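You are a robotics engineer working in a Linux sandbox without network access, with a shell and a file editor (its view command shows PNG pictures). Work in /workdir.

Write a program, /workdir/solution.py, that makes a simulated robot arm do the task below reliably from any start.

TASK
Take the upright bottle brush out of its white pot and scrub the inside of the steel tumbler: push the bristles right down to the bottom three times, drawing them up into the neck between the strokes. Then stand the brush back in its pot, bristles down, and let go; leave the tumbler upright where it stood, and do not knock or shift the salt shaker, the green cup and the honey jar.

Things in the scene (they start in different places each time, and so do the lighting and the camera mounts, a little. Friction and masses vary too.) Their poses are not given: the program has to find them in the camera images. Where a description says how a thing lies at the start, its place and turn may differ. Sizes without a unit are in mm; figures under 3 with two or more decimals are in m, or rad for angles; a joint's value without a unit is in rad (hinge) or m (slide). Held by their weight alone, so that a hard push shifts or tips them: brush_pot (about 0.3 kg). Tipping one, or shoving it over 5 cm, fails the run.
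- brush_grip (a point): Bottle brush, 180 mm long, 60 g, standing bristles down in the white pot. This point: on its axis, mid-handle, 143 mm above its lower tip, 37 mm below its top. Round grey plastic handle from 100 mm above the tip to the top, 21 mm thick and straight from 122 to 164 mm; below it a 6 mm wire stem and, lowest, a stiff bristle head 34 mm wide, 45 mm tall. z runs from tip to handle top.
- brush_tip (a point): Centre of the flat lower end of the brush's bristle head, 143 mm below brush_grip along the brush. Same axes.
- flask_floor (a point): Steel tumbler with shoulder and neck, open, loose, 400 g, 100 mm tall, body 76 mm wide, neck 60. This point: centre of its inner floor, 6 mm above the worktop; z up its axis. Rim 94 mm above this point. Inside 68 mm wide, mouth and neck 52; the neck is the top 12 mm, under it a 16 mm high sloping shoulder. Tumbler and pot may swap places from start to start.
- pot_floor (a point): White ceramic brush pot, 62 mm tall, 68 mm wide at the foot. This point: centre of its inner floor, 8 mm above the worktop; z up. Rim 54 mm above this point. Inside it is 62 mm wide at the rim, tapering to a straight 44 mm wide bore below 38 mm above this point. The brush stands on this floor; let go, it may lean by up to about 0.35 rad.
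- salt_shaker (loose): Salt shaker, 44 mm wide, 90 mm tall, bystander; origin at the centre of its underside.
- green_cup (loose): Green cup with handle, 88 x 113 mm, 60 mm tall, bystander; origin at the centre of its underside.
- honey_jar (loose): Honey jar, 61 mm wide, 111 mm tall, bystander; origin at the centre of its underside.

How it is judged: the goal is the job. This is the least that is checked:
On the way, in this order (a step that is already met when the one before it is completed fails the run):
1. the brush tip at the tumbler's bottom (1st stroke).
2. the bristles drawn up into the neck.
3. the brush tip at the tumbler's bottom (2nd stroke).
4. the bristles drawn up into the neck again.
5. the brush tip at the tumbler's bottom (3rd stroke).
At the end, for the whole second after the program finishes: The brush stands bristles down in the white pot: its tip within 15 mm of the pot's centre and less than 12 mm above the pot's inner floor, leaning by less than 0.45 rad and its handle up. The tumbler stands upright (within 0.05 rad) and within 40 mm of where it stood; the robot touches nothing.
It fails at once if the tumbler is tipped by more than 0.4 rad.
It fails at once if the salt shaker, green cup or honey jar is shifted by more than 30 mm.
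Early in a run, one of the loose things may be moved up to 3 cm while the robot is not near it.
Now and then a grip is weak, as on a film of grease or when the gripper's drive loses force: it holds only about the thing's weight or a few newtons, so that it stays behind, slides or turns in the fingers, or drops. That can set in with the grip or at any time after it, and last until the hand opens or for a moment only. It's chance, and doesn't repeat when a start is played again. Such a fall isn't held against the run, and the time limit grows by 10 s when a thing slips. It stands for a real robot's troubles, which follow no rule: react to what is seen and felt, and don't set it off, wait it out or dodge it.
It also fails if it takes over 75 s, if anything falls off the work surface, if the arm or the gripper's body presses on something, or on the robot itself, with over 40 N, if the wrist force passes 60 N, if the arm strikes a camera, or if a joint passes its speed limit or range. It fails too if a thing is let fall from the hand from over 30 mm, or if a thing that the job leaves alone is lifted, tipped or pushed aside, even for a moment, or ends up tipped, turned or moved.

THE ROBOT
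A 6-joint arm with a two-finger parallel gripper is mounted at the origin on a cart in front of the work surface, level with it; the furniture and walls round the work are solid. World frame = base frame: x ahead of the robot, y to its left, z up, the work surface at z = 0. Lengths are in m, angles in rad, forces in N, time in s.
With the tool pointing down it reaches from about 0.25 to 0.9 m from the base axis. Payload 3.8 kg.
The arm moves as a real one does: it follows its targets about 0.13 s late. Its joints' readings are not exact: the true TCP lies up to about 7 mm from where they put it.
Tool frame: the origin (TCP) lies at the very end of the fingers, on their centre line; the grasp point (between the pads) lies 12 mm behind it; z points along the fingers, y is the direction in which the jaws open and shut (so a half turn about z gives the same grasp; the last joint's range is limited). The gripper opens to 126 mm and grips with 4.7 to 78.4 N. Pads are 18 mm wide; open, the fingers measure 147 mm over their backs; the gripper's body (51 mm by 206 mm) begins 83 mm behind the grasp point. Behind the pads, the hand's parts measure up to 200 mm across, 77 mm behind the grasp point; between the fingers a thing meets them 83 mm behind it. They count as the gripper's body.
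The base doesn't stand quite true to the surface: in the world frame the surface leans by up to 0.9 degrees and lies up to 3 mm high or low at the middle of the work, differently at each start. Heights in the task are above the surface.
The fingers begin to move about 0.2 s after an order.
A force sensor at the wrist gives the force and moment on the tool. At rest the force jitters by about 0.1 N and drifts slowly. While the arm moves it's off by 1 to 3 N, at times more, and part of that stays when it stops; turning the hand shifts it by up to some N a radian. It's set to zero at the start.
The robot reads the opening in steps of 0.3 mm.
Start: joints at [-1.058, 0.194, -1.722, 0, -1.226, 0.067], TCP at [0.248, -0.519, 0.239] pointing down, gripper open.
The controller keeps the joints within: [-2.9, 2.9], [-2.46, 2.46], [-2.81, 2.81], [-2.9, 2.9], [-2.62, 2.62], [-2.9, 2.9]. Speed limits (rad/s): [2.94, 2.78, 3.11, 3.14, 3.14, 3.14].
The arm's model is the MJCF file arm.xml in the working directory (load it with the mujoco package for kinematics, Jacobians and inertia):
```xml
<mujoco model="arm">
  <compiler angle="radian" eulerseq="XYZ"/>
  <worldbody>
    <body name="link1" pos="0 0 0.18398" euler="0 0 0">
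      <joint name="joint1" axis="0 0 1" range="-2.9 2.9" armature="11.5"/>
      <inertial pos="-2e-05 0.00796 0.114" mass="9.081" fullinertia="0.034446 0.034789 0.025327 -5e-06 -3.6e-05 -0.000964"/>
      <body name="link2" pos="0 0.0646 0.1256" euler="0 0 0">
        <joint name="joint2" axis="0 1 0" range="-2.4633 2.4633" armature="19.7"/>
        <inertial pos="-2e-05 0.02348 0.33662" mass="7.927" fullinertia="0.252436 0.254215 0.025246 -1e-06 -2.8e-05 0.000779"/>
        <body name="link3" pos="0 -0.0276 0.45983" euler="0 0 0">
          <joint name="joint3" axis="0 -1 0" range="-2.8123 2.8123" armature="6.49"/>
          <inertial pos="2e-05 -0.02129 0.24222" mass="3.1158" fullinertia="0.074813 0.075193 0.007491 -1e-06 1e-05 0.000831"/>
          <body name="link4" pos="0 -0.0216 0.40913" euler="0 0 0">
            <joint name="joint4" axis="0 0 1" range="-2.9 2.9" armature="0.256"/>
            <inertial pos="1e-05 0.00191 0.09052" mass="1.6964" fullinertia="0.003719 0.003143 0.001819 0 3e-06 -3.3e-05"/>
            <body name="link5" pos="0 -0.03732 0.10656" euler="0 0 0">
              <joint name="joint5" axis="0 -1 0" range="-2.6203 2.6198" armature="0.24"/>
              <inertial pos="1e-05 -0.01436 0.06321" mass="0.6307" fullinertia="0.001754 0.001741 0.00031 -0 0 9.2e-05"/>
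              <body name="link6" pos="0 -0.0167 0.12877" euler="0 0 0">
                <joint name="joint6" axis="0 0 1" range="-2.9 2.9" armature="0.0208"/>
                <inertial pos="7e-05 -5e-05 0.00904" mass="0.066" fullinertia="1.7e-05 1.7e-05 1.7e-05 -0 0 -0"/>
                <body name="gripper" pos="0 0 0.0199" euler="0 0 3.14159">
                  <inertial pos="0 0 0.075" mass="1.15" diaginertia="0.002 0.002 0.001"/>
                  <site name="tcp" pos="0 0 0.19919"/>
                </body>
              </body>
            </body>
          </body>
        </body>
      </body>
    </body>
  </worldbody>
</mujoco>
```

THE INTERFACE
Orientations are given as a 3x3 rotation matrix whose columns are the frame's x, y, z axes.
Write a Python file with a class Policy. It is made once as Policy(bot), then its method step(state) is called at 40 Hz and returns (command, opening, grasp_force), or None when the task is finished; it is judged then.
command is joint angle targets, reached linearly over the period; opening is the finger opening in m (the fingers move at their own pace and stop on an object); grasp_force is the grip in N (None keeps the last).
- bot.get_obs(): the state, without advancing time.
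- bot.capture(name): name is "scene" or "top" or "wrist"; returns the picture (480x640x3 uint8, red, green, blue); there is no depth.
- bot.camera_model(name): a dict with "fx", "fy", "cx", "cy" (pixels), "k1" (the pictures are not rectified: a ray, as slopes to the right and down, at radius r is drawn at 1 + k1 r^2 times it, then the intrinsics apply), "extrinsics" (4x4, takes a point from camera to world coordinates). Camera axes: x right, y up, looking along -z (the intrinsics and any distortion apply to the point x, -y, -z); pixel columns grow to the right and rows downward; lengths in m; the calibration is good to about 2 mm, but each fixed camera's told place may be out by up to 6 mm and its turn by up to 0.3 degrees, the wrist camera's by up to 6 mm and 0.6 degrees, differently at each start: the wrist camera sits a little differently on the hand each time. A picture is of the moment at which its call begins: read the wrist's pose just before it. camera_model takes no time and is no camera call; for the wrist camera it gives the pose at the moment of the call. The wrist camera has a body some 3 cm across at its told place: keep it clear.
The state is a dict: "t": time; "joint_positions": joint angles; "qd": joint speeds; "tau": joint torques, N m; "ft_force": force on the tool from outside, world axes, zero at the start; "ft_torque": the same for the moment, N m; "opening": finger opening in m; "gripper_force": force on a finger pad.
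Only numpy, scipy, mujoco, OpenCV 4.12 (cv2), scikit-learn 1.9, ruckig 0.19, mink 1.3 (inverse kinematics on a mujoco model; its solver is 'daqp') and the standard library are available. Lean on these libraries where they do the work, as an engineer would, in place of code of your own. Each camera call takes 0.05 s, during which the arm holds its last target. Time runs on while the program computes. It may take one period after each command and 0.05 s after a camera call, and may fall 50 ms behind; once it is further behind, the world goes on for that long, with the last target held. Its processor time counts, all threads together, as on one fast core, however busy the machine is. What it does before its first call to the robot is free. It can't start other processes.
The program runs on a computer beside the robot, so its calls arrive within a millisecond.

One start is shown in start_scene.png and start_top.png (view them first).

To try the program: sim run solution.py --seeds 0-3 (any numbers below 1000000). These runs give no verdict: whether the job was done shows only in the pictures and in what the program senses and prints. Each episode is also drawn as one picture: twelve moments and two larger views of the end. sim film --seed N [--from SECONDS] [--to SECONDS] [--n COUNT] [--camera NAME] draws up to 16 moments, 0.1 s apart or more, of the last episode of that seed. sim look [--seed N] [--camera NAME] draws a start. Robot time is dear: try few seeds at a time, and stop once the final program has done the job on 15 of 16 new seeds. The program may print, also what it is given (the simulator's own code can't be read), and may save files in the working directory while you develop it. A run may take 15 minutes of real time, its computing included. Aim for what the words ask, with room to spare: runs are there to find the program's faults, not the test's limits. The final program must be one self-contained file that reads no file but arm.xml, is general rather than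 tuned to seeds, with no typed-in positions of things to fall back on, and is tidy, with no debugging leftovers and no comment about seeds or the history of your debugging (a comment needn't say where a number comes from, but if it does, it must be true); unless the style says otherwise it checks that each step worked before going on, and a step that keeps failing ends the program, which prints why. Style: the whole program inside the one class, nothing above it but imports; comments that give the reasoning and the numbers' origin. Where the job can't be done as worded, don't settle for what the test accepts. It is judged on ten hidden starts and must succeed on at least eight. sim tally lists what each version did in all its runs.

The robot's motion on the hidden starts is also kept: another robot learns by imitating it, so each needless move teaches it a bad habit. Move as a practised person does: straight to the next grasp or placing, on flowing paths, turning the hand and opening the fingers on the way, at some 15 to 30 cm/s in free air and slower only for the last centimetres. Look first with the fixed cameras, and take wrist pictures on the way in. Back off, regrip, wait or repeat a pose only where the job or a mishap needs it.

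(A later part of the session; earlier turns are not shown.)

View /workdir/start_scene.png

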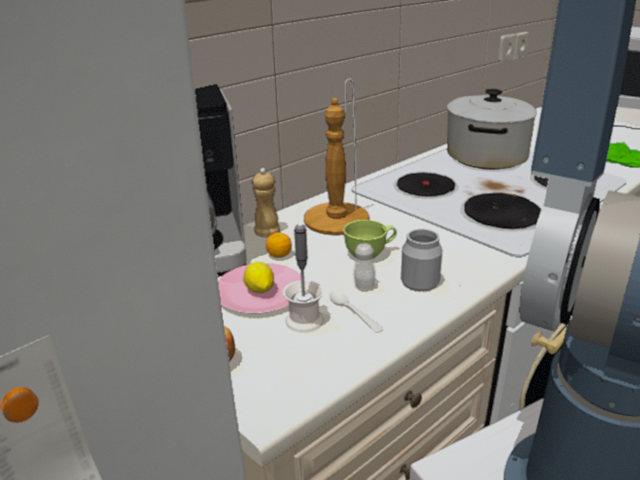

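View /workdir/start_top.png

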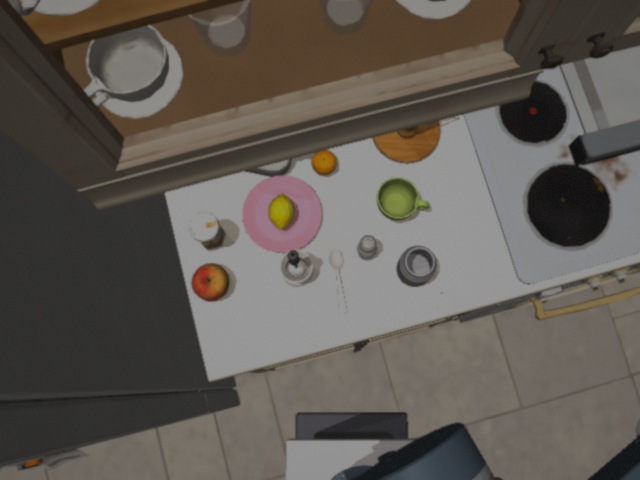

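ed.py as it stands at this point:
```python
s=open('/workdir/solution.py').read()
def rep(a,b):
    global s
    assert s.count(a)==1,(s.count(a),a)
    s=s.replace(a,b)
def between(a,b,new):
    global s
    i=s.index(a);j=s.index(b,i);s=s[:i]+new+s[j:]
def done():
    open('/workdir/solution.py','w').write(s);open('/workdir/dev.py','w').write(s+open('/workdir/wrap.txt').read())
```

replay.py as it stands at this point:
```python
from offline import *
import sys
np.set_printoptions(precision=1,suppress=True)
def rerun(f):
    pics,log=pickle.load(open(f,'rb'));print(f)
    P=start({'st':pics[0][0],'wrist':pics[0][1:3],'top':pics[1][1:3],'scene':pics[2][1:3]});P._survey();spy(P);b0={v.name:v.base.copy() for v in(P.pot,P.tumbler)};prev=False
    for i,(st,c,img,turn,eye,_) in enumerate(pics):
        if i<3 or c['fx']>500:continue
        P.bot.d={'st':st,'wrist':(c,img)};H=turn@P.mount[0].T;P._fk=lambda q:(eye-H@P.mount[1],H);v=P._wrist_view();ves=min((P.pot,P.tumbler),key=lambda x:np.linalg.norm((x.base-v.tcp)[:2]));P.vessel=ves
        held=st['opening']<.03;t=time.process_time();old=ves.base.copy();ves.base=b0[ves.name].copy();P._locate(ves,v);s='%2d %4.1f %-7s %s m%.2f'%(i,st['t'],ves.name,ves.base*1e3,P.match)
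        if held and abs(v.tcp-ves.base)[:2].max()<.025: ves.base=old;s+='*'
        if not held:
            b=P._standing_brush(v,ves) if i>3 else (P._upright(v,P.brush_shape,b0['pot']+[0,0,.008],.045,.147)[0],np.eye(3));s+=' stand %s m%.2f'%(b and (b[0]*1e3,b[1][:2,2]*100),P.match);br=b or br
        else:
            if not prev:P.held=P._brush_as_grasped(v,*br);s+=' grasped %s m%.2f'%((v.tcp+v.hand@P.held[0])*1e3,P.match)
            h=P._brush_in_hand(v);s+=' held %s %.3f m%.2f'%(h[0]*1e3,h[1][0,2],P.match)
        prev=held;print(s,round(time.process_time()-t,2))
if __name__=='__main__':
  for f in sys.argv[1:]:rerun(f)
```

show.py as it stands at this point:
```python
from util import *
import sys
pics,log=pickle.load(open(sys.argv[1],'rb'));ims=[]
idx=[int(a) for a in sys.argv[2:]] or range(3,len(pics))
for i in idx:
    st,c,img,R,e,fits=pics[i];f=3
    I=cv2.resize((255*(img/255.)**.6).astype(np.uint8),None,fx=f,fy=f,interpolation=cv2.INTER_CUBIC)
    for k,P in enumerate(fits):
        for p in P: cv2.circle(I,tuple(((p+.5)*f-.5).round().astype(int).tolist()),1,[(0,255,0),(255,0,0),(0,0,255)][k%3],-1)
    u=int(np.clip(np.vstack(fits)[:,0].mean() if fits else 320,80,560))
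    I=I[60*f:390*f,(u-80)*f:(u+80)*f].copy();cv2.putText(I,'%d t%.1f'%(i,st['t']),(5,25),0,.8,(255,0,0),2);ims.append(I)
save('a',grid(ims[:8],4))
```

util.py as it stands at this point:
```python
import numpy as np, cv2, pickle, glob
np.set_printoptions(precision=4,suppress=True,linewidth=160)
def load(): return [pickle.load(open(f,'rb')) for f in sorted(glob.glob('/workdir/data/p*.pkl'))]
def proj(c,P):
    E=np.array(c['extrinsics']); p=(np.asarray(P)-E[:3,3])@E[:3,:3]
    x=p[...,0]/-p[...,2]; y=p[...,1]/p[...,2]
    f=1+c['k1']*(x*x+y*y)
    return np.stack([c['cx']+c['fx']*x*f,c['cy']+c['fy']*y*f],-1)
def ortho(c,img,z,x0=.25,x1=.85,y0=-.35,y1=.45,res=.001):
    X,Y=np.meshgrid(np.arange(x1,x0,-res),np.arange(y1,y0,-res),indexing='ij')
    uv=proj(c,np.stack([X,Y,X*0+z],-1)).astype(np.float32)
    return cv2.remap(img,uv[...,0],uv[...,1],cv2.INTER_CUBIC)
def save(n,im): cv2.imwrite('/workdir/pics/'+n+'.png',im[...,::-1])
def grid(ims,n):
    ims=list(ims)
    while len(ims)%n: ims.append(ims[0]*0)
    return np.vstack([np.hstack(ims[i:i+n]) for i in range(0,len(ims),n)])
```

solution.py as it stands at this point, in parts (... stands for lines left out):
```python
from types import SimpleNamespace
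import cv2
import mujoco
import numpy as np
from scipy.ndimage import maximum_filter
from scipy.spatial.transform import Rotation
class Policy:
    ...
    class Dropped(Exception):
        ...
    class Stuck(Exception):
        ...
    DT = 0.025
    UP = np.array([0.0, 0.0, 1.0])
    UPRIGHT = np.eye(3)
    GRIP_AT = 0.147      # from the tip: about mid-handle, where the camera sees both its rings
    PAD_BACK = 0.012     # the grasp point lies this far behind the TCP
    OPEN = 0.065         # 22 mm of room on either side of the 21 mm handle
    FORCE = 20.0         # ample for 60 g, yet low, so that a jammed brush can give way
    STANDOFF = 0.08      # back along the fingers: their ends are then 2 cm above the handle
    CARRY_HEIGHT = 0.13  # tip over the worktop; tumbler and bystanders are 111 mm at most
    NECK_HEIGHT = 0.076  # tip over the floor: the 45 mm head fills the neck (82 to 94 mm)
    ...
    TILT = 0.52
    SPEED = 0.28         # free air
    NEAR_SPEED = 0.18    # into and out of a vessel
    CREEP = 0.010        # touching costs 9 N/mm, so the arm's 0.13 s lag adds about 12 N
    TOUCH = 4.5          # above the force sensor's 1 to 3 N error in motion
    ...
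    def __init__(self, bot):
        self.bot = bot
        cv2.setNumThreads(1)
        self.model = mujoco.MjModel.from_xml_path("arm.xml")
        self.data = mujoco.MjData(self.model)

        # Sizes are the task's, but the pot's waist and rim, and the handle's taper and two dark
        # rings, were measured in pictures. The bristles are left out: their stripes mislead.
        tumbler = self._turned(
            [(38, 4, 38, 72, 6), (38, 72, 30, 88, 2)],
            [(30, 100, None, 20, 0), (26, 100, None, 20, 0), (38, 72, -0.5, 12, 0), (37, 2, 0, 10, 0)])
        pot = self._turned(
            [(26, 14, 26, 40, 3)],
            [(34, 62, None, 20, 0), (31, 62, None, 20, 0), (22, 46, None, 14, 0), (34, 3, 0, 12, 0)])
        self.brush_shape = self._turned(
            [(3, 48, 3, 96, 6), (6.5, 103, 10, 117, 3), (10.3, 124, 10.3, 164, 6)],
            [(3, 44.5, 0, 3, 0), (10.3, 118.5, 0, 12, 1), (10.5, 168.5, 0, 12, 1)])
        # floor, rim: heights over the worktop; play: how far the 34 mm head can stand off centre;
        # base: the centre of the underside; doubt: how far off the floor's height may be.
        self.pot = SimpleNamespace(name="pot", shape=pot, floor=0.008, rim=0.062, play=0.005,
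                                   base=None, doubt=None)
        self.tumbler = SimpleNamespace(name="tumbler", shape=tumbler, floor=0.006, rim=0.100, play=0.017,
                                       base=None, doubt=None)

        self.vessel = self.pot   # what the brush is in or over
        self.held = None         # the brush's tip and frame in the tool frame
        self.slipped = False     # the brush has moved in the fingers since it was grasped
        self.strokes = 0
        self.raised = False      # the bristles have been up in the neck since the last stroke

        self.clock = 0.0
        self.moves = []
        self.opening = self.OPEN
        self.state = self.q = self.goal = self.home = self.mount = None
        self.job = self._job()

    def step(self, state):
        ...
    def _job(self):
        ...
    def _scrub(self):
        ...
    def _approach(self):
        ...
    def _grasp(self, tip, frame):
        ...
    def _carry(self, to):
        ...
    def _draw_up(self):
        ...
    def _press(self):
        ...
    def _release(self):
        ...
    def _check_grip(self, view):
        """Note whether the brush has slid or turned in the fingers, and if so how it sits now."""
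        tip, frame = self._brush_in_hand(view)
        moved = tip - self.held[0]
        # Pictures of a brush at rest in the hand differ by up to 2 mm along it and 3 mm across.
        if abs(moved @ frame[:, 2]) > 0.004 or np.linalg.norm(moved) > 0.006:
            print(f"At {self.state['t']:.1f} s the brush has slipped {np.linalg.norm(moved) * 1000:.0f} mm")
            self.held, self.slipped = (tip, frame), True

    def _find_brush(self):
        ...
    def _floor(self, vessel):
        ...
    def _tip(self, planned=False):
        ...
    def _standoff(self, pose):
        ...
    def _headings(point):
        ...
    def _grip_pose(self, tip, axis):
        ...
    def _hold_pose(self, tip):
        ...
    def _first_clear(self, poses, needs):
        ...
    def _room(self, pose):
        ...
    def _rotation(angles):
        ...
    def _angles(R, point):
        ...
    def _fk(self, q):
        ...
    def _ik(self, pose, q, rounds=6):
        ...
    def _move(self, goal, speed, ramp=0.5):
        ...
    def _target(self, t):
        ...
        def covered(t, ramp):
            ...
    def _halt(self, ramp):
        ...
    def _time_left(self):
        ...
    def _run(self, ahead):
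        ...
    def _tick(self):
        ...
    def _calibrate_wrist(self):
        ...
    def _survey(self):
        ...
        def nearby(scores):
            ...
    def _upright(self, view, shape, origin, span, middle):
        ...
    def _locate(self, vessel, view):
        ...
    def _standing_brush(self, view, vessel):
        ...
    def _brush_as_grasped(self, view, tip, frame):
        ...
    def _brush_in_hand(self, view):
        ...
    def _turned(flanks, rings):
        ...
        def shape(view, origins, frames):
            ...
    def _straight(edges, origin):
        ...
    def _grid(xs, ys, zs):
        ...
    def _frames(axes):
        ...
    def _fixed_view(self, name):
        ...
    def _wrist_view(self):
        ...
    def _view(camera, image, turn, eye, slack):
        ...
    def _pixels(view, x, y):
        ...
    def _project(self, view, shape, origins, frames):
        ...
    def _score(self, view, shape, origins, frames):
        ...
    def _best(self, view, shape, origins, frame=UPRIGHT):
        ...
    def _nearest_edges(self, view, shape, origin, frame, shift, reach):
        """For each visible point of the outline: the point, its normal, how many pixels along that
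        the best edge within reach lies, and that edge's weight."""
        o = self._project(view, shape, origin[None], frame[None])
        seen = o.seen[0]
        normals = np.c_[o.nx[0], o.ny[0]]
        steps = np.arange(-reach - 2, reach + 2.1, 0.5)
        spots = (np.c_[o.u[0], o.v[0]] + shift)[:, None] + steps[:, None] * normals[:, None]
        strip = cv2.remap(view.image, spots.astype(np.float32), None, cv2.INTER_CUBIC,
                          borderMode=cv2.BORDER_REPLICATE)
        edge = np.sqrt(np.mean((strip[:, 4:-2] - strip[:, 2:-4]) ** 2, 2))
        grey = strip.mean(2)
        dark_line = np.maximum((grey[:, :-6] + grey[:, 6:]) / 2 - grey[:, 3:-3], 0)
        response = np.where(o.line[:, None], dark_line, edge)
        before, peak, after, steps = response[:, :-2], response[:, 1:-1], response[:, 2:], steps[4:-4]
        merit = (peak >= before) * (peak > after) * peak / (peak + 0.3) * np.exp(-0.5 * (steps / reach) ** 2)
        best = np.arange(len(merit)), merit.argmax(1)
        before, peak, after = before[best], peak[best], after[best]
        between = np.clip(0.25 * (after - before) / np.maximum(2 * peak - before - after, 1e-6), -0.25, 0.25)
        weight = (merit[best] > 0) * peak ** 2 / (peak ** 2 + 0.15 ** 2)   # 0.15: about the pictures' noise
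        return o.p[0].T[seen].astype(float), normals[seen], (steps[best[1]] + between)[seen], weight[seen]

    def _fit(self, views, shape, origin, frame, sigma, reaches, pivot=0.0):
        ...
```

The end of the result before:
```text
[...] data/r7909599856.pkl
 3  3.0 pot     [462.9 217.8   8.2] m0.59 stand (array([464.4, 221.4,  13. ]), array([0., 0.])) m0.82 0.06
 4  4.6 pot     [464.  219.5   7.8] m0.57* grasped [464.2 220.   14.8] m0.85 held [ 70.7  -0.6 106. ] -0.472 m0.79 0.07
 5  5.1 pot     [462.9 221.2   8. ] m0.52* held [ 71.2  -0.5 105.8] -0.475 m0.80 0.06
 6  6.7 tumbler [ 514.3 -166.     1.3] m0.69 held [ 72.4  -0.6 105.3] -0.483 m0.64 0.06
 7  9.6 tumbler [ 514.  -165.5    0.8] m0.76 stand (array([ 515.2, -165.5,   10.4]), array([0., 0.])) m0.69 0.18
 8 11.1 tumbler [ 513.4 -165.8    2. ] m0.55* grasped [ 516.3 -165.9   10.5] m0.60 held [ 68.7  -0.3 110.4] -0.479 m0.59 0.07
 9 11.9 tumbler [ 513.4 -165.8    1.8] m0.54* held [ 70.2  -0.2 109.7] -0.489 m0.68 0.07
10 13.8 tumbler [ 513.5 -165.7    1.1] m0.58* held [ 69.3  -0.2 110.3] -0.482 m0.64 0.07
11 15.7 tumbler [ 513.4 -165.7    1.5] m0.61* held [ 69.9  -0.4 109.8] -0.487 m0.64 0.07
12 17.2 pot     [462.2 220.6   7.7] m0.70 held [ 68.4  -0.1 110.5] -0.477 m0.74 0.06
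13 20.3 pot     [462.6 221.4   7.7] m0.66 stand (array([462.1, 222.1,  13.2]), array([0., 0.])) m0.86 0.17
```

```bash
cd /workdir; python - <<'E'
from ed import *
between("        steps = np.arange(-reach - 2,","        spots =","        steps = np.arange(-reach - 4, reach + 4.1, 0.5)\n")
between("        edge = np.sqrt(np.mean(","        merit =",'''        edge = np.sqrt(np.mean((strip[:, 8:-6] - strip[:, 6:-8]) ** 2, 2))
        # A ring is up to 4 pixels wide: its middle is compared with what lies 3.5 pixels to each side.
        grey = cv2.blur(strip.mean(2), (5, 1))
        dark_line = np.maximum((grey[:, :-14] + grey[:, 14:]) / 2 - grey[:, 7:-7], 0)
        response = np.where(o.line[:, None], dark_line, edge)
        before, peak, after, steps = response[:, :-2], response[:, 1:-1], response[:, 2:], steps[8:-8]
''')
done()
E
python replay.py data/r*.pkl | cut -c1-16,45-
```

```text
data/r7908503634
 3  2.2 pot     and (array([447.4, -43.1,  13.3]), array([0., 0.])) m0.81 0.08
 4  3.7 pot     rasped [447.5 -42.8  13.9] m0.76 held [ 73.1   0.7 108.9] -0.495 m0.78 0.09
 5  4.3 pot     eld [ 70.3  -0.5 115.8] -0.459 m0.80 0.06
 6  6.9 pot     and (array([447.7, -44. ,  16.6]), array([0., 0.])) m0.74 0.21
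 7  8.4 pot     rasped [448.5 -43.4  14.1] m0.74 held [ 70.4   0.4 108.1] -0.474 m0.68 0.08
 8  9.0 pot     eld [ 67.9   0.5 108.8] -0.457 m0.75 0.06
 9 10.1 tumbler ld [ 69.9   0.6 108.3] -0.471 m0.67 0.07
10 12.6 tumbler and (array([465.7, 208.1,  13.2]), array([0., 0.])) m0.69 0.2
11 14.1 tumbler rasped [466.  208.8  11.7] m0.61 held [ 71.    0.2 111. ] -0.482 m0.63 0.09
12 14.9 tumbler eld [ 70.3   0.7 111.2] -0.478 m0.78 0.08
13 17.0 tumbler eld [ 73.9   0.8 109.3] -0.503 m0.67 0.07
14 18.8 tumbler eld [ 70.3   0.8 111.2] -0.478 m0.78 0.07
15 19.8 pot     ld [ 70.1   0.7 111.3] -0.477 m0.76 0.06
16 22.9 pot     and (array([449.7, -41.1,  10.4]), array([0., 0.])) m0.81 0.2
data/r7908684438
 3  2.9 pot     and (array([458.4, 196.7,   7.8]), array([0., 0.])) m0.80 0.07
 4  4.5 pot     rasped [456.9 192.1  11.2] m0.73 held [ 72.4  -0.8 104. ] -0.463 m0.76 0.07
 5  5.0 pot     eld [ 71.8  -0.8 104.1] -0.459 m0.82 0.06
 6  6.4 tumbler  held [ 74.1  -0.8 103.2] -0.477 m0.77 0.06
 7  8.9 tumbler * held [ 72.4  -0.7 103.7] -0.464 m0.69 0.06
 8 10.7 tumbler * held [ 73.   -0.5 103.4] -0.469 m0.68 0.06
 9 12.5 tumbler * held [ 72.3  -0.5 103.7] -0.464 m0.69 0.07
10 14.0 pot     ld [ 74.6  -0.2 103.1] -0.479 m0.72 0.06
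11 17.2 pot     and (array([453.7, 198.4,  10.6]), array([0., 0.])) m0.80 0.18
data/r7909099824
 3  2.0 pot      stand (array([ 520.7, -183.9,    3.7]), array([0., 0.])) m0.82 0.08
 4  3.6 pot     * grasped [ 518.2 -185.4    7.5] m0.73 held [ 72.2  -0.1 109. ] -0.503 m0.69 0.08
 5  4.2 pot     * held [ 72.6  -0.5 108.6] -0.506 m0.77 0.06
 6  5.7 tumbler ld [ 71.2  -0.  109.3] -0.496 m0.70 0.06
 7  7.9 tumbler eld [ 74.8   0.  108. ] -0.519 m0.69 0.07
 8  9.8 tumbler eld [ 74.6  -0.1 108.1] -0.518 m0.66 0.07
 9 11.5 tumbler eld [ 71.4  -0.  109.2] -0.498 m0.67 0.06
10 13.1 pot      held [ 72.7   0.  108.8] -0.506 m0.76 0.06
11 15.8 pot      stand (array([ 525. , -185.8,    5.3]), array([0., 0.])) m0.83 0.19
data/r7909599856
 3  3.0 pot     and (array([464.2, 221.1,  13.3]), array([0., 0.])) m0.83 0.07
 4  4.6 pot     rasped [464.1 219.5  15.2] m0.80 held [ 70.5  -0.6 105.5] -0.469 m0.81 0.07
 5  5.1 pot     eld [ 71.7  -0.6 105.1] -0.477 m0.76 0.06
 6  6.7 tumbler  held [ 72.4  -0.7 104.9] -0.482 m0.75 0.06
 7  9.6 tumbler  stand (array([ 515. , -165.5,   10.6]), array([0., 0.])) m0.70 0.16
 8 11.1 tumbler * grasped [ 515.6 -166.    11. ] m0.59 held [ 69.   -0.2 109.6] -0.480 m0.57 0.07
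 9 11.9 tumbler * held [ 70.3  -0.3 109.1] -0.488 m0.76 0.06
10 13.8 tumbler * held [ 69.8  -0.3 109.3] -0.485 m0.75 0.06
11 15.7 tumbler * held [ 68.4  -0.3 109.8] -0.475 m0.78 0.04
12 17.2 pot     ld [ 68.7  -0.1 109.7] -0.477 m0.73 0.04
13 20.3 pot     and (array([461.9, 221.8,  13.5]), array([0., 0.])) m0.82 0.12
```

```bash
cd /workdir; cp solution.py /tmp/s.py; sed -i 's/\[(3, 44.5, 0, 3, 0), (10.3, 118.5/[(10.3, 118.5/' solution.py; python replay.py data/r*.pkl | grep -o 'held.*\|stand.*\|data.*'
```

```text
data/r7908503634.pkl
stand (array([448.2, -42.6,  12.5]), array([0., 0.])) m0.78 0.06
held [ 73.7   0.6 108.8] -0.499 m0.77 0.07
held [ 71.3  -0.6 115.5] -0.466 m0.79 0.06
stand (array([447.9, -44. ,  16.5]), array([0., 0.])) m0.72 0.16
held [ 69.3   0.3 108.4] -0.466 m0.75 0.07
held [ 69.1   0.5 108.5] -0.465 m0.77 0.05
held [ 69.1   0.5 108.5] -0.466 m0.71 0.06
stand (array([465.9, 208.4,  12.7]), array([0., 0.])) m0.70 0.16
held [ 71.    0.3 111. ] -0.482 m0.66 0.07
held [ 71.1   0.7 110.9] -0.483 m0.79 0.06
held [ 71.1   0.7 110.9] -0.483 m0.81 0.06
held [ 71.2   0.8 110.9] -0.484 m0.79 0.06
held [ 72.    0.7 110.5] -0.490 m0.71 0.05
stand (array([449. , -41.4,  10.7]), array([0., 0.])) m0.78 0.18
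data/r7908684438.pkl
stand (array([457.9, 195.8,   8.3]), array([0., 0.])) m0.82 0.07
held [ 73.4  -0.8 103.6] -0.470 m0.76 0.08
held [ 73.4  -0.9 103.6] -0.471 m0.78 0.06
held [ 73.9  -0.8 103.2] -0.474 m0.80 0.06
held [ 74.9  -0.7 102.8] -0.481 m0.68 0.06
held [ 75.   -0.5 102.7] -0.482 m0.70 0.06
held [ 73.8  -0.5 103.1] -0.474 m0.74 0.06
held [ 73.9  -0.2 103.2] -0.475 m0.77 0.06
stand (array([453. , 197.4,  11.5]), array([0., 0.])) m0.81 0.17
data/r7909099824.pkl
stand (array([ 520.2, -184.2,    4.4]), array([0., 0.])) m0.85 0.07
held [ 71.4   0.  109.3] -0.497 m0.79 0.05
held [ 72.2  -0.5 108.8] -0.503 m0.79 0.05
held [ 70.7   0.  109.5] -0.493 m0.77 0.06
held [ 72.1   0.1 109. ] -0.502 m0.71 0.06
held [ 71.5   0.1 109.3] -0.498 m0.75 0.06
held [ 71.    0.  109.3] -0.495 m0.75 0.07
held [ 71.2   0.1 109.3] -0.496 m0.77 0.05
stand (array([ 525. , -185.8,    5.7]), array([0., 0.])) m0.84 0.16
data/r7909599856.pkl
stand (array([463.6, 219.5,  14.3]), array([0., 0.])) m0.82 0.07
held [ 71.1  -0.6 105.1] -0.473 m0.80 0.07
held [ 72.   -0.6 104.8] -0.479 m0.79 0.06
held [ 71.3  -0.7 105.1] -0.474 m0.80 0.06
stand (array([ 515.2, -165.5,   10.5]), array([0., 0.])) m0.72 0.16
held [ 68.9  -0.3 109.7] -0.479 m0.60 0.07
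held [ 69.7  -0.3 109.3] -0.484 m0.79 0.06
held [ 69.7  -0.3 109.4] -0.484 m0.77 0.06
held [ 69.7  -0.4 109.4] -0.484 m0.75 0.06
held [ 68.9  -0.2 109.6] -0.479 m0.72 0.05
stand (array([461.7, 221.5,  13.6]), array([0., 0.])) m0.83 0.15
```

```bash
cd /workdir; python -c "
from ed import *
rep('differ by up to 2 mm along it and 3 mm across','differ by about 1 mm at the tip')
rep('''        moved = tip - self.held[0]
''','''        moved = np.linalg.norm(tip - self.held[0])
''')
rep('abs(moved @ frame[:, 2]) > 0.004 or np.linalg.norm(moved) > 0.006','moved > 0.004')
rep('{np.linalg.norm(moved) * 1000:.0f}','{moved * 1000:.0f}')
done()"; mkdir -p old; mv data/r*.pkl old; sim run dev.py --seeds 4-11 | grep -v drawn
```

```text
seed 4: ran (16.61 s, 0.11 s of it while the program computed)
  peaks (forces smoothed over 0.04 s; joint_speed as a share of its limit): {'wrist_N': 20.96, 'joint_speed': 0.36}
  printed:
    /workdir/data/r8373364188.pkl
     5.7 loc tumbler [521.8 -92.9   3.4] [11.8 -2.9  3.4] m0.86
     12.4 loc pot [479.1 123.5   6. ] [-5.8 -9.7  9.1] m0.71
     15.2 stand (array([-1. ,  0. ,  0.5]), array([0., 0.])) m0.81
    Done at 15.2 s: three strokes, and the brush stands in its pot
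    4.7:[ 1.1 -0.  -0.4]0.74 5.7:[ 1.  -0.2 -0.3]0.74 <tumbler 4.1> 7.7:[ 1.1 -0.  -0.5]0.76 <tumbler -0.0> 9.6:[ 1.2  0.5 -0.6]0.74 <tumbler -0.0> 11.4:[ 1.5  0.6 -0.8]0.72 12.4:[ 2.1  0.5 -1.1]0.71 <pot 0.9>
     min pad force 19.95575386146811
seed 5: ran (15.72 s, 0.12 s of it while the program computed)
  peaks (forces smoothed over 0.04 s; joint_speed as a share of its limit): {'wrist_N': 21.05, 'joint_speed': 0.55}
  printed:
    /workdir/data/r8373620944.pkl
     5.0 loc tumbler [416.  111.9  -3.2] [ 6.   1.9 -3.2] m0.86
     11.4 loc pot [452.8 -75.2  -0.3] [ 0.9 -0.4  2. ] m0.67
     14.4 stand (array([ 1.1, -0.1, -1.5]), array([0., 0.])) m0.87
    Done at 14.4 s: three strokes, and the brush stands in its pot
    4.1:[ 0.7  0.2 -0.4]0.79 5.0:[ 0.7  0.2 -0.4]0.79 <tumbler 5.1> 7.0:[ 1.3  0.2 -0.6]0.81 <tumbler 0.1> 8.8:[ 1.3  0.2 -0.6]0.83 <tumbler -0.0> 10.6:[ 1.2  0.2 -0.7]0.82 11.4:[ 1.1  0.4 -0.4]0.83 <pot 0.0>
     min pad force 19.998053535819054
seed 6: ran (17.27 s, 0.07 s of it while the program computed)
  peaks (forces smoothed over 0.04 s; joint_speed as a share of its limit): {'wrist_N': 18.7, 'joint_speed': 0.33}
  printed:
    /workdir/data/r8372918305.pkl
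     6.2 loc tumbler [ 492.3 -131.2    2.3] [2.3 3.8 2.3] m0.86
     13.1 loc pot [469.  169.7   6.5] [-0.1 -1.2  0.3] m0.70
     15.9 stand (array([-0.4, -0.1,  0.8]), array([0., 0.])) m0.87
    Done at 15.9 s: three strokes, and the brush stands in its pot
    4.9:[ 1.5 -0.  -0.7]0.76 6.2:[ 1.   0.1 -0.5]0.72 <tumbler 4.1> 8.2:[ 1.4  0.  -0.6]0.78 <tumbler 0.0> 10.0:[ 1.1  0.1 -0.5]0.72 <tumbler 0.0> 11.8:[ 1.  -0.  -0.4]0.78 13.1:[ 1.   0.1 -0.5]0.78 <pot 0.9>
     min pad force 19.988142102956772
seed 7: ran (16.51 s, 0.06 s of it while the program computed)
  peaks (forces smoothed over 0.04 s; joint_speed as a share of its limit): {'wrist_N': 17.34, 'joint_speed': 0.59}
  printed:
    /workdir/data/r8372879837.pkl
     5.2 loc tumbler [475.3 173.   -1.1] [ 5.3  3.  -1.1] m0.81
     12.1 loc pot [ 470.2 -123.     1.6] [2.4 0.9 0.1] m0.59
     15.2 stand (array([ 1.4, -0.7,  0.3]), array([0., 0.])) m0.87
    Done at 15.2 s: three strokes, and the brush stands in its pot
    4.0:[ 0.7 -0.4 -0.2]0.80 5.2:[ 0.9 -0.5 -0.4]0.83 <tumbler 4.4> 7.3:[-0.4 -0.6 -1.8]0.80 <tumbler -0.0> 9.1:[-0.2 -0.6 -2. ]0.76 <tumbler -0.0> 10.8:[-0.3 -0.5 -1.8]0.82 12.1:[-0.7 -0.5 -1.7]0.79 <pot -2.1>
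     min pad force 19.998445138335228
seed 8: ran (15.99 s, 0.09 s of it while the program computed)
  peaks (forces smoothed over 0.04 s; joint_speed as a share of its limit): {'wrist_N': 18.11, 'joint_speed': 0.36}
  printed:
    /workdir/data/r8431464794.pkl
     5.7 loc tumbler [466.4 -49.    0.1] [6.4 1.  0.1] m0.78
     12.2 loc pot [427.7 150.8   1.5] [-1.3 -0.9 -1. ] m0.68
     14.6 stand (array([0.6, 4.4, 0.2]), array([0., 0.])) m0.79
    Done at 14.6 s: three strokes, and the brush stands in its pot
    4.8:[-1.   0.   3.6]0.87 5.7:[-1.  -0.1  3.8]0.80 <tumbler 6.0> 7.7:[-0.5  0.4  3.3]0.80 <tumbler 0.2> 9.5:[-0.8  0.3  3.6]0.83 <tumbler -0.0> 11.3:[-0.7  0.3  3.4]0.82 12.2:[-0.9  0.5  3.6]0.78 <pot 4.5>
     min pad force 19.996771635487676
seed 9: ran (16.02 s, 0.09 s of it while the program computed)
  peaks (forces smoothed over 0.04 s; joint_speed as a share of its limit): {'wrist_N': 34.56, 'joint_speed': 0.54}
  printed:
    /workdir/data/r8434046544.pkl
     5.3 loc tumbler [422.6 170.5  -2.1] [-2.4  0.5 -2.1] m0.87
    At 12.2 s the brush has slipped 4 mm
     12.2 loc pot [ 513.9 -108.2    1.5] [ 3.1 -1.1 -4.8] m0.62
     14.7 stand (array([ 0.2, -0.1,  1.6]), array([0., 0.])) m0.79
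    Done at 14.7 s: three strokes, and the brush stands in its pot
    4.1:[ 2.4  0.  -1. ]0.70 5.3:[ 3.6  0.  -1.5]0.72 <tumbler 5.8> 7.3:[ 1.8  2.3 -2.1]0.72 <tumbler -0.5> 9.2:[ 2.   2.3 -2.3]0.73 <tumbler 0.0> 10.9:[ 1.9  2.3 -2.2]0.70 12.2:[ 2.4  2.3 -2.3]0.72 <pot 3.6>
     min pad force 19.906966667622328
seed 10: ran (16.38 s, 0.11 s of it while the program computed)
  peaks (forces smoothed over 0.04 s; joint_speed as a share of its limit): {'wrist_N': 18.48, 'joint_speed': 0.41}
  printed:
    /workdir/data/r8439484878.pkl
     5.7 loc tumbler [ 493.  -169.7    0.4] [ 8.  -4.7  0.4] m0.91
     12.4 loc pot [434.2  81.6   4.5] [-1.5 -0.3 -0.9] m0.57
     15.0 stand (array([-0.6, -0.1, -0.8]), array([0., 0.])) m0.85
    Done at 15.0 s: three strokes, and the brush stands in its pot
    4.6:[ 0.7  0.1 -0.4]0.80 5.7:[ 1.2 -1.4  1.3]0.83 <tumbler 6.3> 7.7:[ 1.5 -1.   1.2]0.82 <tumbler 0.1> 9.5:[ 1.4 -1.   1.2]0.80 <tumbler 0.0> 11.3:[ 1.3 -1.   1.2]0.82 12.4:[ 1.5 -1.1  1.1]0.80 <pot 3.6>
     min pad force 19.93923227758387
seed 11: ran (22.55 s, 0.15 s of it while the program computed)
  peaks (forces smoothed over 0.04 s; joint_speed as a share of its limit): {'wrist_N': 38.12, 'joint_speed': 0.35}
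  printed:
    /workdir/data/r8442964553.pkl
     6.2 loc tumbler [ 467.5 -162.1   -9.2] [17.5 -7.1 -9.2] m0.48
    At 6.8 s the brush caught 104 mm above the floor
    At 7.5 s the brush has slipped 21 mm
     7.5 loc tumbler [ 479.2 -163.6   -1.1] [11.7 -1.5  8.1] m0.73
    At 8.0 s the brush caught 93 mm above the floor
     8.7 loc tumbler [ 487.8 -165.8   -0.3] [ 8.6 -2.2  0.8] m0.72
     11.1 stand (array([ 3.8,  0.1, -2.9]), array([0., 0.])) m0.73
     18.8 loc pot [412.3 169.4  -9.8] [-0.7  6.1 -9.9] m0.42
     21.2 stand (array([-2.8,  2.4,  4.9]), array([0., 0.])) m0.71
    Done at 21.2 s: three strokes, and the brush stands in its pot
    4.8:[ 1.5  0.1 -0.6]0.86 6.2:[ 0.7  0.  -0.4]0.79 7.5:[-20.1  -0.6   6.1]0.76 8.7:[-1.7  0.1  0.3]0.78 <tumbler 12.2> 13.5:[ 0.9  0.3 -0.3]0.80 <tumbler -1.1> 15.6:[ 1.   0.3 -0.3]0.78 <tumbler 0.0> 17.4:[ 0.9  0.3 -0.3]0.78 18.8:[ 0.8  0.4 -0.2]0.84 <pot 8.6>
     min pad force 19.945946818620573
8 run
```

```bash
cd /workdir; python show.py data/r8442964553.pkl 3 4 6 7 8 9 14 15; python replay.py data/r8442964553.pkl data/r8434046544.pkl data/r8439484878.pkl data/r8431464794.pkl; python -c "
from util import *
p,l=pickle.load(open('data/r8434046544.pkl','rb'));l=np.array(l);l[:,[1,2,3,7,8,9,13]]*=1e3;print(l[(l[:,0]>5.2)&(l[:,0]<7.4)][::2,[0,1,2,3,7,8,9,10,11,12,13]].round(1))"
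```

View /workdir/pics/a.png

```text
data/r8442964553.pkl
 3  2.8 pot     [416.7 169.4  -9.6] m0.46 stand (array([413. , 163.4,   8. ]), array([0., 0.])) m0.59 0.04
 4  4.3 pot     [414.7 163.2  -1.2] m0.68* grasped [414.2 162.5   8. ] m0.79 held [ 74.7  -0.9 115.9] -0.506 m0.85 0.05
 5  4.9 pot     [416.8 167.3 -10.3] m0.42* held [ 75.2  -0.7 115.7] -0.509 m0.86 0.04
 6  6.2 tumbler [ 467.5 -162.1   -9.2] m0.48 held [ 74.4  -0.8 115.9] -0.504 m0.79 0.04
 7  7.6 tumbler [ 479.3 -163.6   -1.1] m0.72* held [ 53.5  -1.5 122.4] -0.372 m0.76 0.04
 8  8.8 tumbler [ 487.8 -165.8   -0.6] m0.68* held [ 51.5  -1.3 122.7] -0.359 m0.76 0.04
 9 11.2 tumbler [ 488.1 -165.7   -1.4] m0.77 stand (array([ 491.1, -165.8,    7. ]), array([0., 0.])) m0.70 0.12
10 12.8 tumbler [ 488.2 -166.4   -0.7] m0.70* grasped [ 492.  -167.2    7.9] m0.67 held [ 73.5  -1.  114.8] -0.503 m0.70 0.05
11 13.6 tumbler [ 488.1 -166.4   -0.6] m0.74* held [ 74.2  -0.6 114.7] -0.507 m0.80 0.04
12 15.6 tumbler [ 487.9 -166.4   -0.7] m0.76* held [ 74.3  -0.6 114.6] -0.508 m0.78 0.03
13 17.4 tumbler [ 488.2 -166.4   -0.3] m0.74* held [ 74.2  -0.6 114.7] -0.507 m0.78 0.03
14 18.8 pot     [405. 165.   0.] m0.30 held [ 74.1  -0.4 114.7] -0.506 m0.84 0.03
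15 21.2 pot     [413.  169.4  -2.3] m0.70 stand (array([409.7, 172. ,  11.4]), array([0., 0.])) m0.71 0.11
data/r8434046544.pkl
 3  2.1 pot     [ 512.6 -106.     0.1] m0.43 stand (array([ 510.9, -107.1,   14.4]), array([0., 0.])) m0.79 0.04
 4  3.6 pot     [ 512.2 -107.9    3.5] m0.62* grasped [ 512.3 -107.8   13.3] m0.71 held [ 76.5  -0.8 116.2] -0.523 m0.73 0.05
 5  4.2 pot     [ 512.9 -107.4    1.8] m0.44* held [ 75.2  -0.6 116.7] -0.515 m0.70 0.04
 6  5.4 tumbler [422.6 170.5  -2.1] m0.87 held [ 76.4  -0.6 116.2] -0.522 m0.74 0.04
 7  7.4 tumbler [424.1 168.7   0.3] m0.83* held [ 74.7   1.7 115.6] -0.516 m0.72 0.04
 8  9.2 tumbler [424.1 168.7   0. ] m0.83* held [ 74.9   1.7 115.4] -0.517 m0.71 0.04
 9 11.0 tumbler [424.1 168.8   0.5] m0.86* held [ 74.8   1.7 115.5] -0.516 m0.70 0.05
10 12.2 pot     [ 513.7 -108.2    1.9] m0.63 held [ 75.2   1.7 115.4] -0.519 m0.73 0.04
11 14.7 pot     [ 513.1 -107.     1.2] m0.64 stand (array([ 514.4, -108.3,   14.5]), array([0., 0.])) m0.79 0.13
data/r8439484878.pkl
 3  2.6 pot     [434.8  80.7   6.1] m0.60 stand (array([435.7,  81.9,  13.5]), array([0., 0.])) m0.81 0.04
 4  4.1 pot     [435.3  82.7   5.3] m0.47* grasped [435.5  81.6  14.6] m0.78 held [ 74.5   0.6 114.9] -0.505 m0.78 0.05
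 5  4.7 pot     [434.1  82.6   5.5] m0.43* held [ 74.6   0.8 114.9] -0.505 m0.82 0.04
 6  5.7 tumbler [ 493.  -169.7    0.4] m0.91 held [ 75.   -0.8 116.5] -0.503 m0.83 0.04
 7  7.7 tumbler [ 491.9 -169.2    1.7] m0.51* held [ 75.3  -0.4 116.4] -0.505 m0.82 0.04
 8  9.6 tumbler [ 491.9 -169.2    1.4] m0.57* held [ 75.2  -0.4 116.4] -0.504 m0.80 0.04
 9 11.4 tumbler [ 492.  -169.2    1.2] m0.60* held [ 75.1  -0.3 116.4] -0.503 m0.82 0.04
10 12.5 pot     [434.4  81.7   4.2] m0.58 held [ 75.3  -0.4 116.3] -0.504 m0.80 0.04
11 15.0 pot     [433.5  81.6   6. ] m0.52 stand (array([433.3,  81.3,  15.9]), array([0., 0.])) m0.83 0.12
data/r8431464794.pkl
 3  2.7 pot     [428.7 150.7   1.3] m0.54 stand (array([429. , 151.6,  10.5]), array([0., 0.])) m0.87 0.06
 4  4.3 pot     [429.1 150.4   2.5] m0.63* grasped [428.9 149.7  12. ] m0.78 held [ 75.5  -0.5 113.7] -0.506 m0.78 0.04
 5  4.8 pot     [429.  150.8   2.7] m0.55* held [ 73.7  -0.5 117.7] -0.485 m0.87 0.04
 6  5.7 tumbler [466.4 -49.    0.1] m0.78 held [ 73.6  -0.6 117.8] -0.485 m0.82 0.04
 7  7.7 tumbler [465.9 -48.    1.6] m0.60* held [ 74.2  -0.1 117.4] -0.489 m0.82 0.04
 8  9.5 tumbler [466.3 -48.1   1.2] m0.70* held [ 73.9  -0.2 117.7] -0.487 m0.83 0.03
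 9 11.3 tumbler [466.3 -48.    1.4] m0.73* held [ 74.1  -0.2 117.5] -0.488 m0.82 0.04
10 12.2 pot     [427.7 150.7   1.5] m0.66 held [ 73.8  -0.  117.7] -0.486 m0.80 0.04
11 14.7 pot     [428.6 151.3   2.7] m0.66 stand (array([428.5, 155.4,  13.8]), array([0., 0.])) m0.79 0.11
[[  5.2 448.  107.6 269.9 465.9  63.6 275.5   0.2  -0.8  -1.7  20.5]
 [  5.3 443.9 120.9 269.6 461.8  77.  275.2  -0.2  -2.   -1.6  20.5]
 [  5.3 439.9 133.4 269.3 457.7  90.5 274.9   0.4  -1.5  -2.3  20.5]
 [  5.4 436.4 144.7 269.  449.7 116.7 274.3   0.3   1.3  -1.3  20.5]
 [  5.5 433.2 154.4 268.6 446.6 126.3 274.2  -0.2  -0.5  -1.2  20.5]
 [  5.5 430.3 162.  268.1 443.9 134.4 274.2  -1.2  -0.2   0.2  20.5]
 [  5.6 428.  167.7 267.4 441.  142.8 274.1  -0.3  -0.8  -0.4  20.5]
 [  5.6 426.3 171.4 266.7 437.9 151.3 274.2  -0.1  -0.4  -1.1  20.5]
 [  5.7 425.3 173.4 264.9 435.1 158.9 274.2  -0.7  -0.6  -1.1  20.5]
 [  5.7 424.9 174.1 261.4 432.8 165.3 274.2   0.1  -1.5  -1.   20.5]
 [  5.8 424.9 174.2 255.7 430.7 170.  273.2  -0.    0.3   0.3  20.5]
 [  5.8 424.9 174.2 248.  428.2 172.8 270.3   0.3   0.1  -0.2  20.5]
 [  5.9 424.9 174.2 239.2 426.2 174.1 265.3  -0.7   0.4  -0.3  20.5]
 [  5.9 424.9 174.2 230.2 426.1 174.4 258.9  -0.6  -0.2  -0.   20.5]
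 [  6.  424.9 174.2 221.2 425.7 174.6 250.5  -0.2   0.6  -0.5  20.5]
 [  6.  424.9 174.2 212.2 424.8 174.7 241.    0.8   0.1  -0.9  20.5]
 [  6.1 424.9 174.2 203.2 424.1 174.9 231.4   0.5  -1.2  -1.4  20.5]
 [  6.1 424.9 174.2 194.2 423.7 175.1 222.   -0.5  -0.6  -1.5  20.5]
 [  6.2 424.9 174.2 185.2 423.5 175.5 212.9   0.3  -0.7  -1.4  20.5]
 [  6.2 424.9 174.2 176.2 423.3 175.8 203.9   0.2   0.3  -1.7  20.5]
 [  6.3 424.9 174.2 167.3 423.2 176.3 195.    0.1  -0.3  -0.8  20.5]
 [  6.3 424.9 174.2 159.2 423.  176.7 186.   -0.2   0.1  -0.7  20.5]
 [  6.4 424.9 174.2 152.8 422.9 177.  177.1   0.   -0.2  -1.3  20.5]
 [  6.4 424.9 174.2 148.6 422.7 177.1 168.3  -0.5  -0.3  -1.9  20.5]
 [  6.5 424.9 174.2 146.4 422.2 177.  160.1  -0.   -0.2  -2.   20.5]
 [  6.5 424.9 174.2 145.5 421.8 176.8 153.3   0.9   0.6  -2.2  20.5]
 [  6.6 424.9 174.2 145.  421.7 176.5 148.4  -0.8   0.4  -2.   20.5]
 [  6.6 424.9 174.2 146.6 424.3 176.7 147.6  -2.4   0.4  34.2  20.5]
 [  6.7 424.9 174.2 149.5 425.5 176.7 147.4  -2.9   0.9  36.1  20.5]
 [  6.7 424.9 174.2 152.9 425.6 176.6 147.4  -2.9   0.5  34.1  20.5]
 [  6.8 424.9 174.2 158.5 425.6 176.6 147.4  -2.6   0.4  31.   20.5]
 [  6.8 424.9 174.2 166.2 424.9 176.6 147.7  -0.3   0.2   7.   20.5]
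 [  6.9 424.9 174.2 175.  422.4 175.9 148.5  -0.2  -0.7  -1.8  20.5]
 [  6.9 424.9 174.2 184.  419.9 175.  151.2  -0.7  -0.5  -2.8  20.5]
 [  7.  424.9 174.2 193.  419.1 174.4 157.4  -1.2  -0.4  -2.2  20.5]
 [  7.  424.9 174.2 201.9 419.8 174.1 166.1  -0.9  -0.2  -1.7  20.5]
 [  7.1 424.9 174.2 210.2 421.1 174.  175.9   0.3   0.4  -1.6  20.5]
 [  7.1 424.9 174.2 216.9 422.1 173.8 185.8  -0.1  -1.   -2.   20.5]
 [  7.2 424.9 174.2 221.3 422.9 173.6 195.2   0.   -0.9  -1.2  20.5]
 [  7.2 424.9 174.2 223.5 423.6 173.5 203.7   0.2  -0.9  -0.8  20.5]
 [  7.3 424.9 174.2 224.1 424.1 173.3 210.8  -0.3  -0.7  -1.3  20.5]
 [  7.3 424.9 174.2 224.1 424.6 173.2 216.2  -0.5  -1.1  -0.5  20.5]]
```

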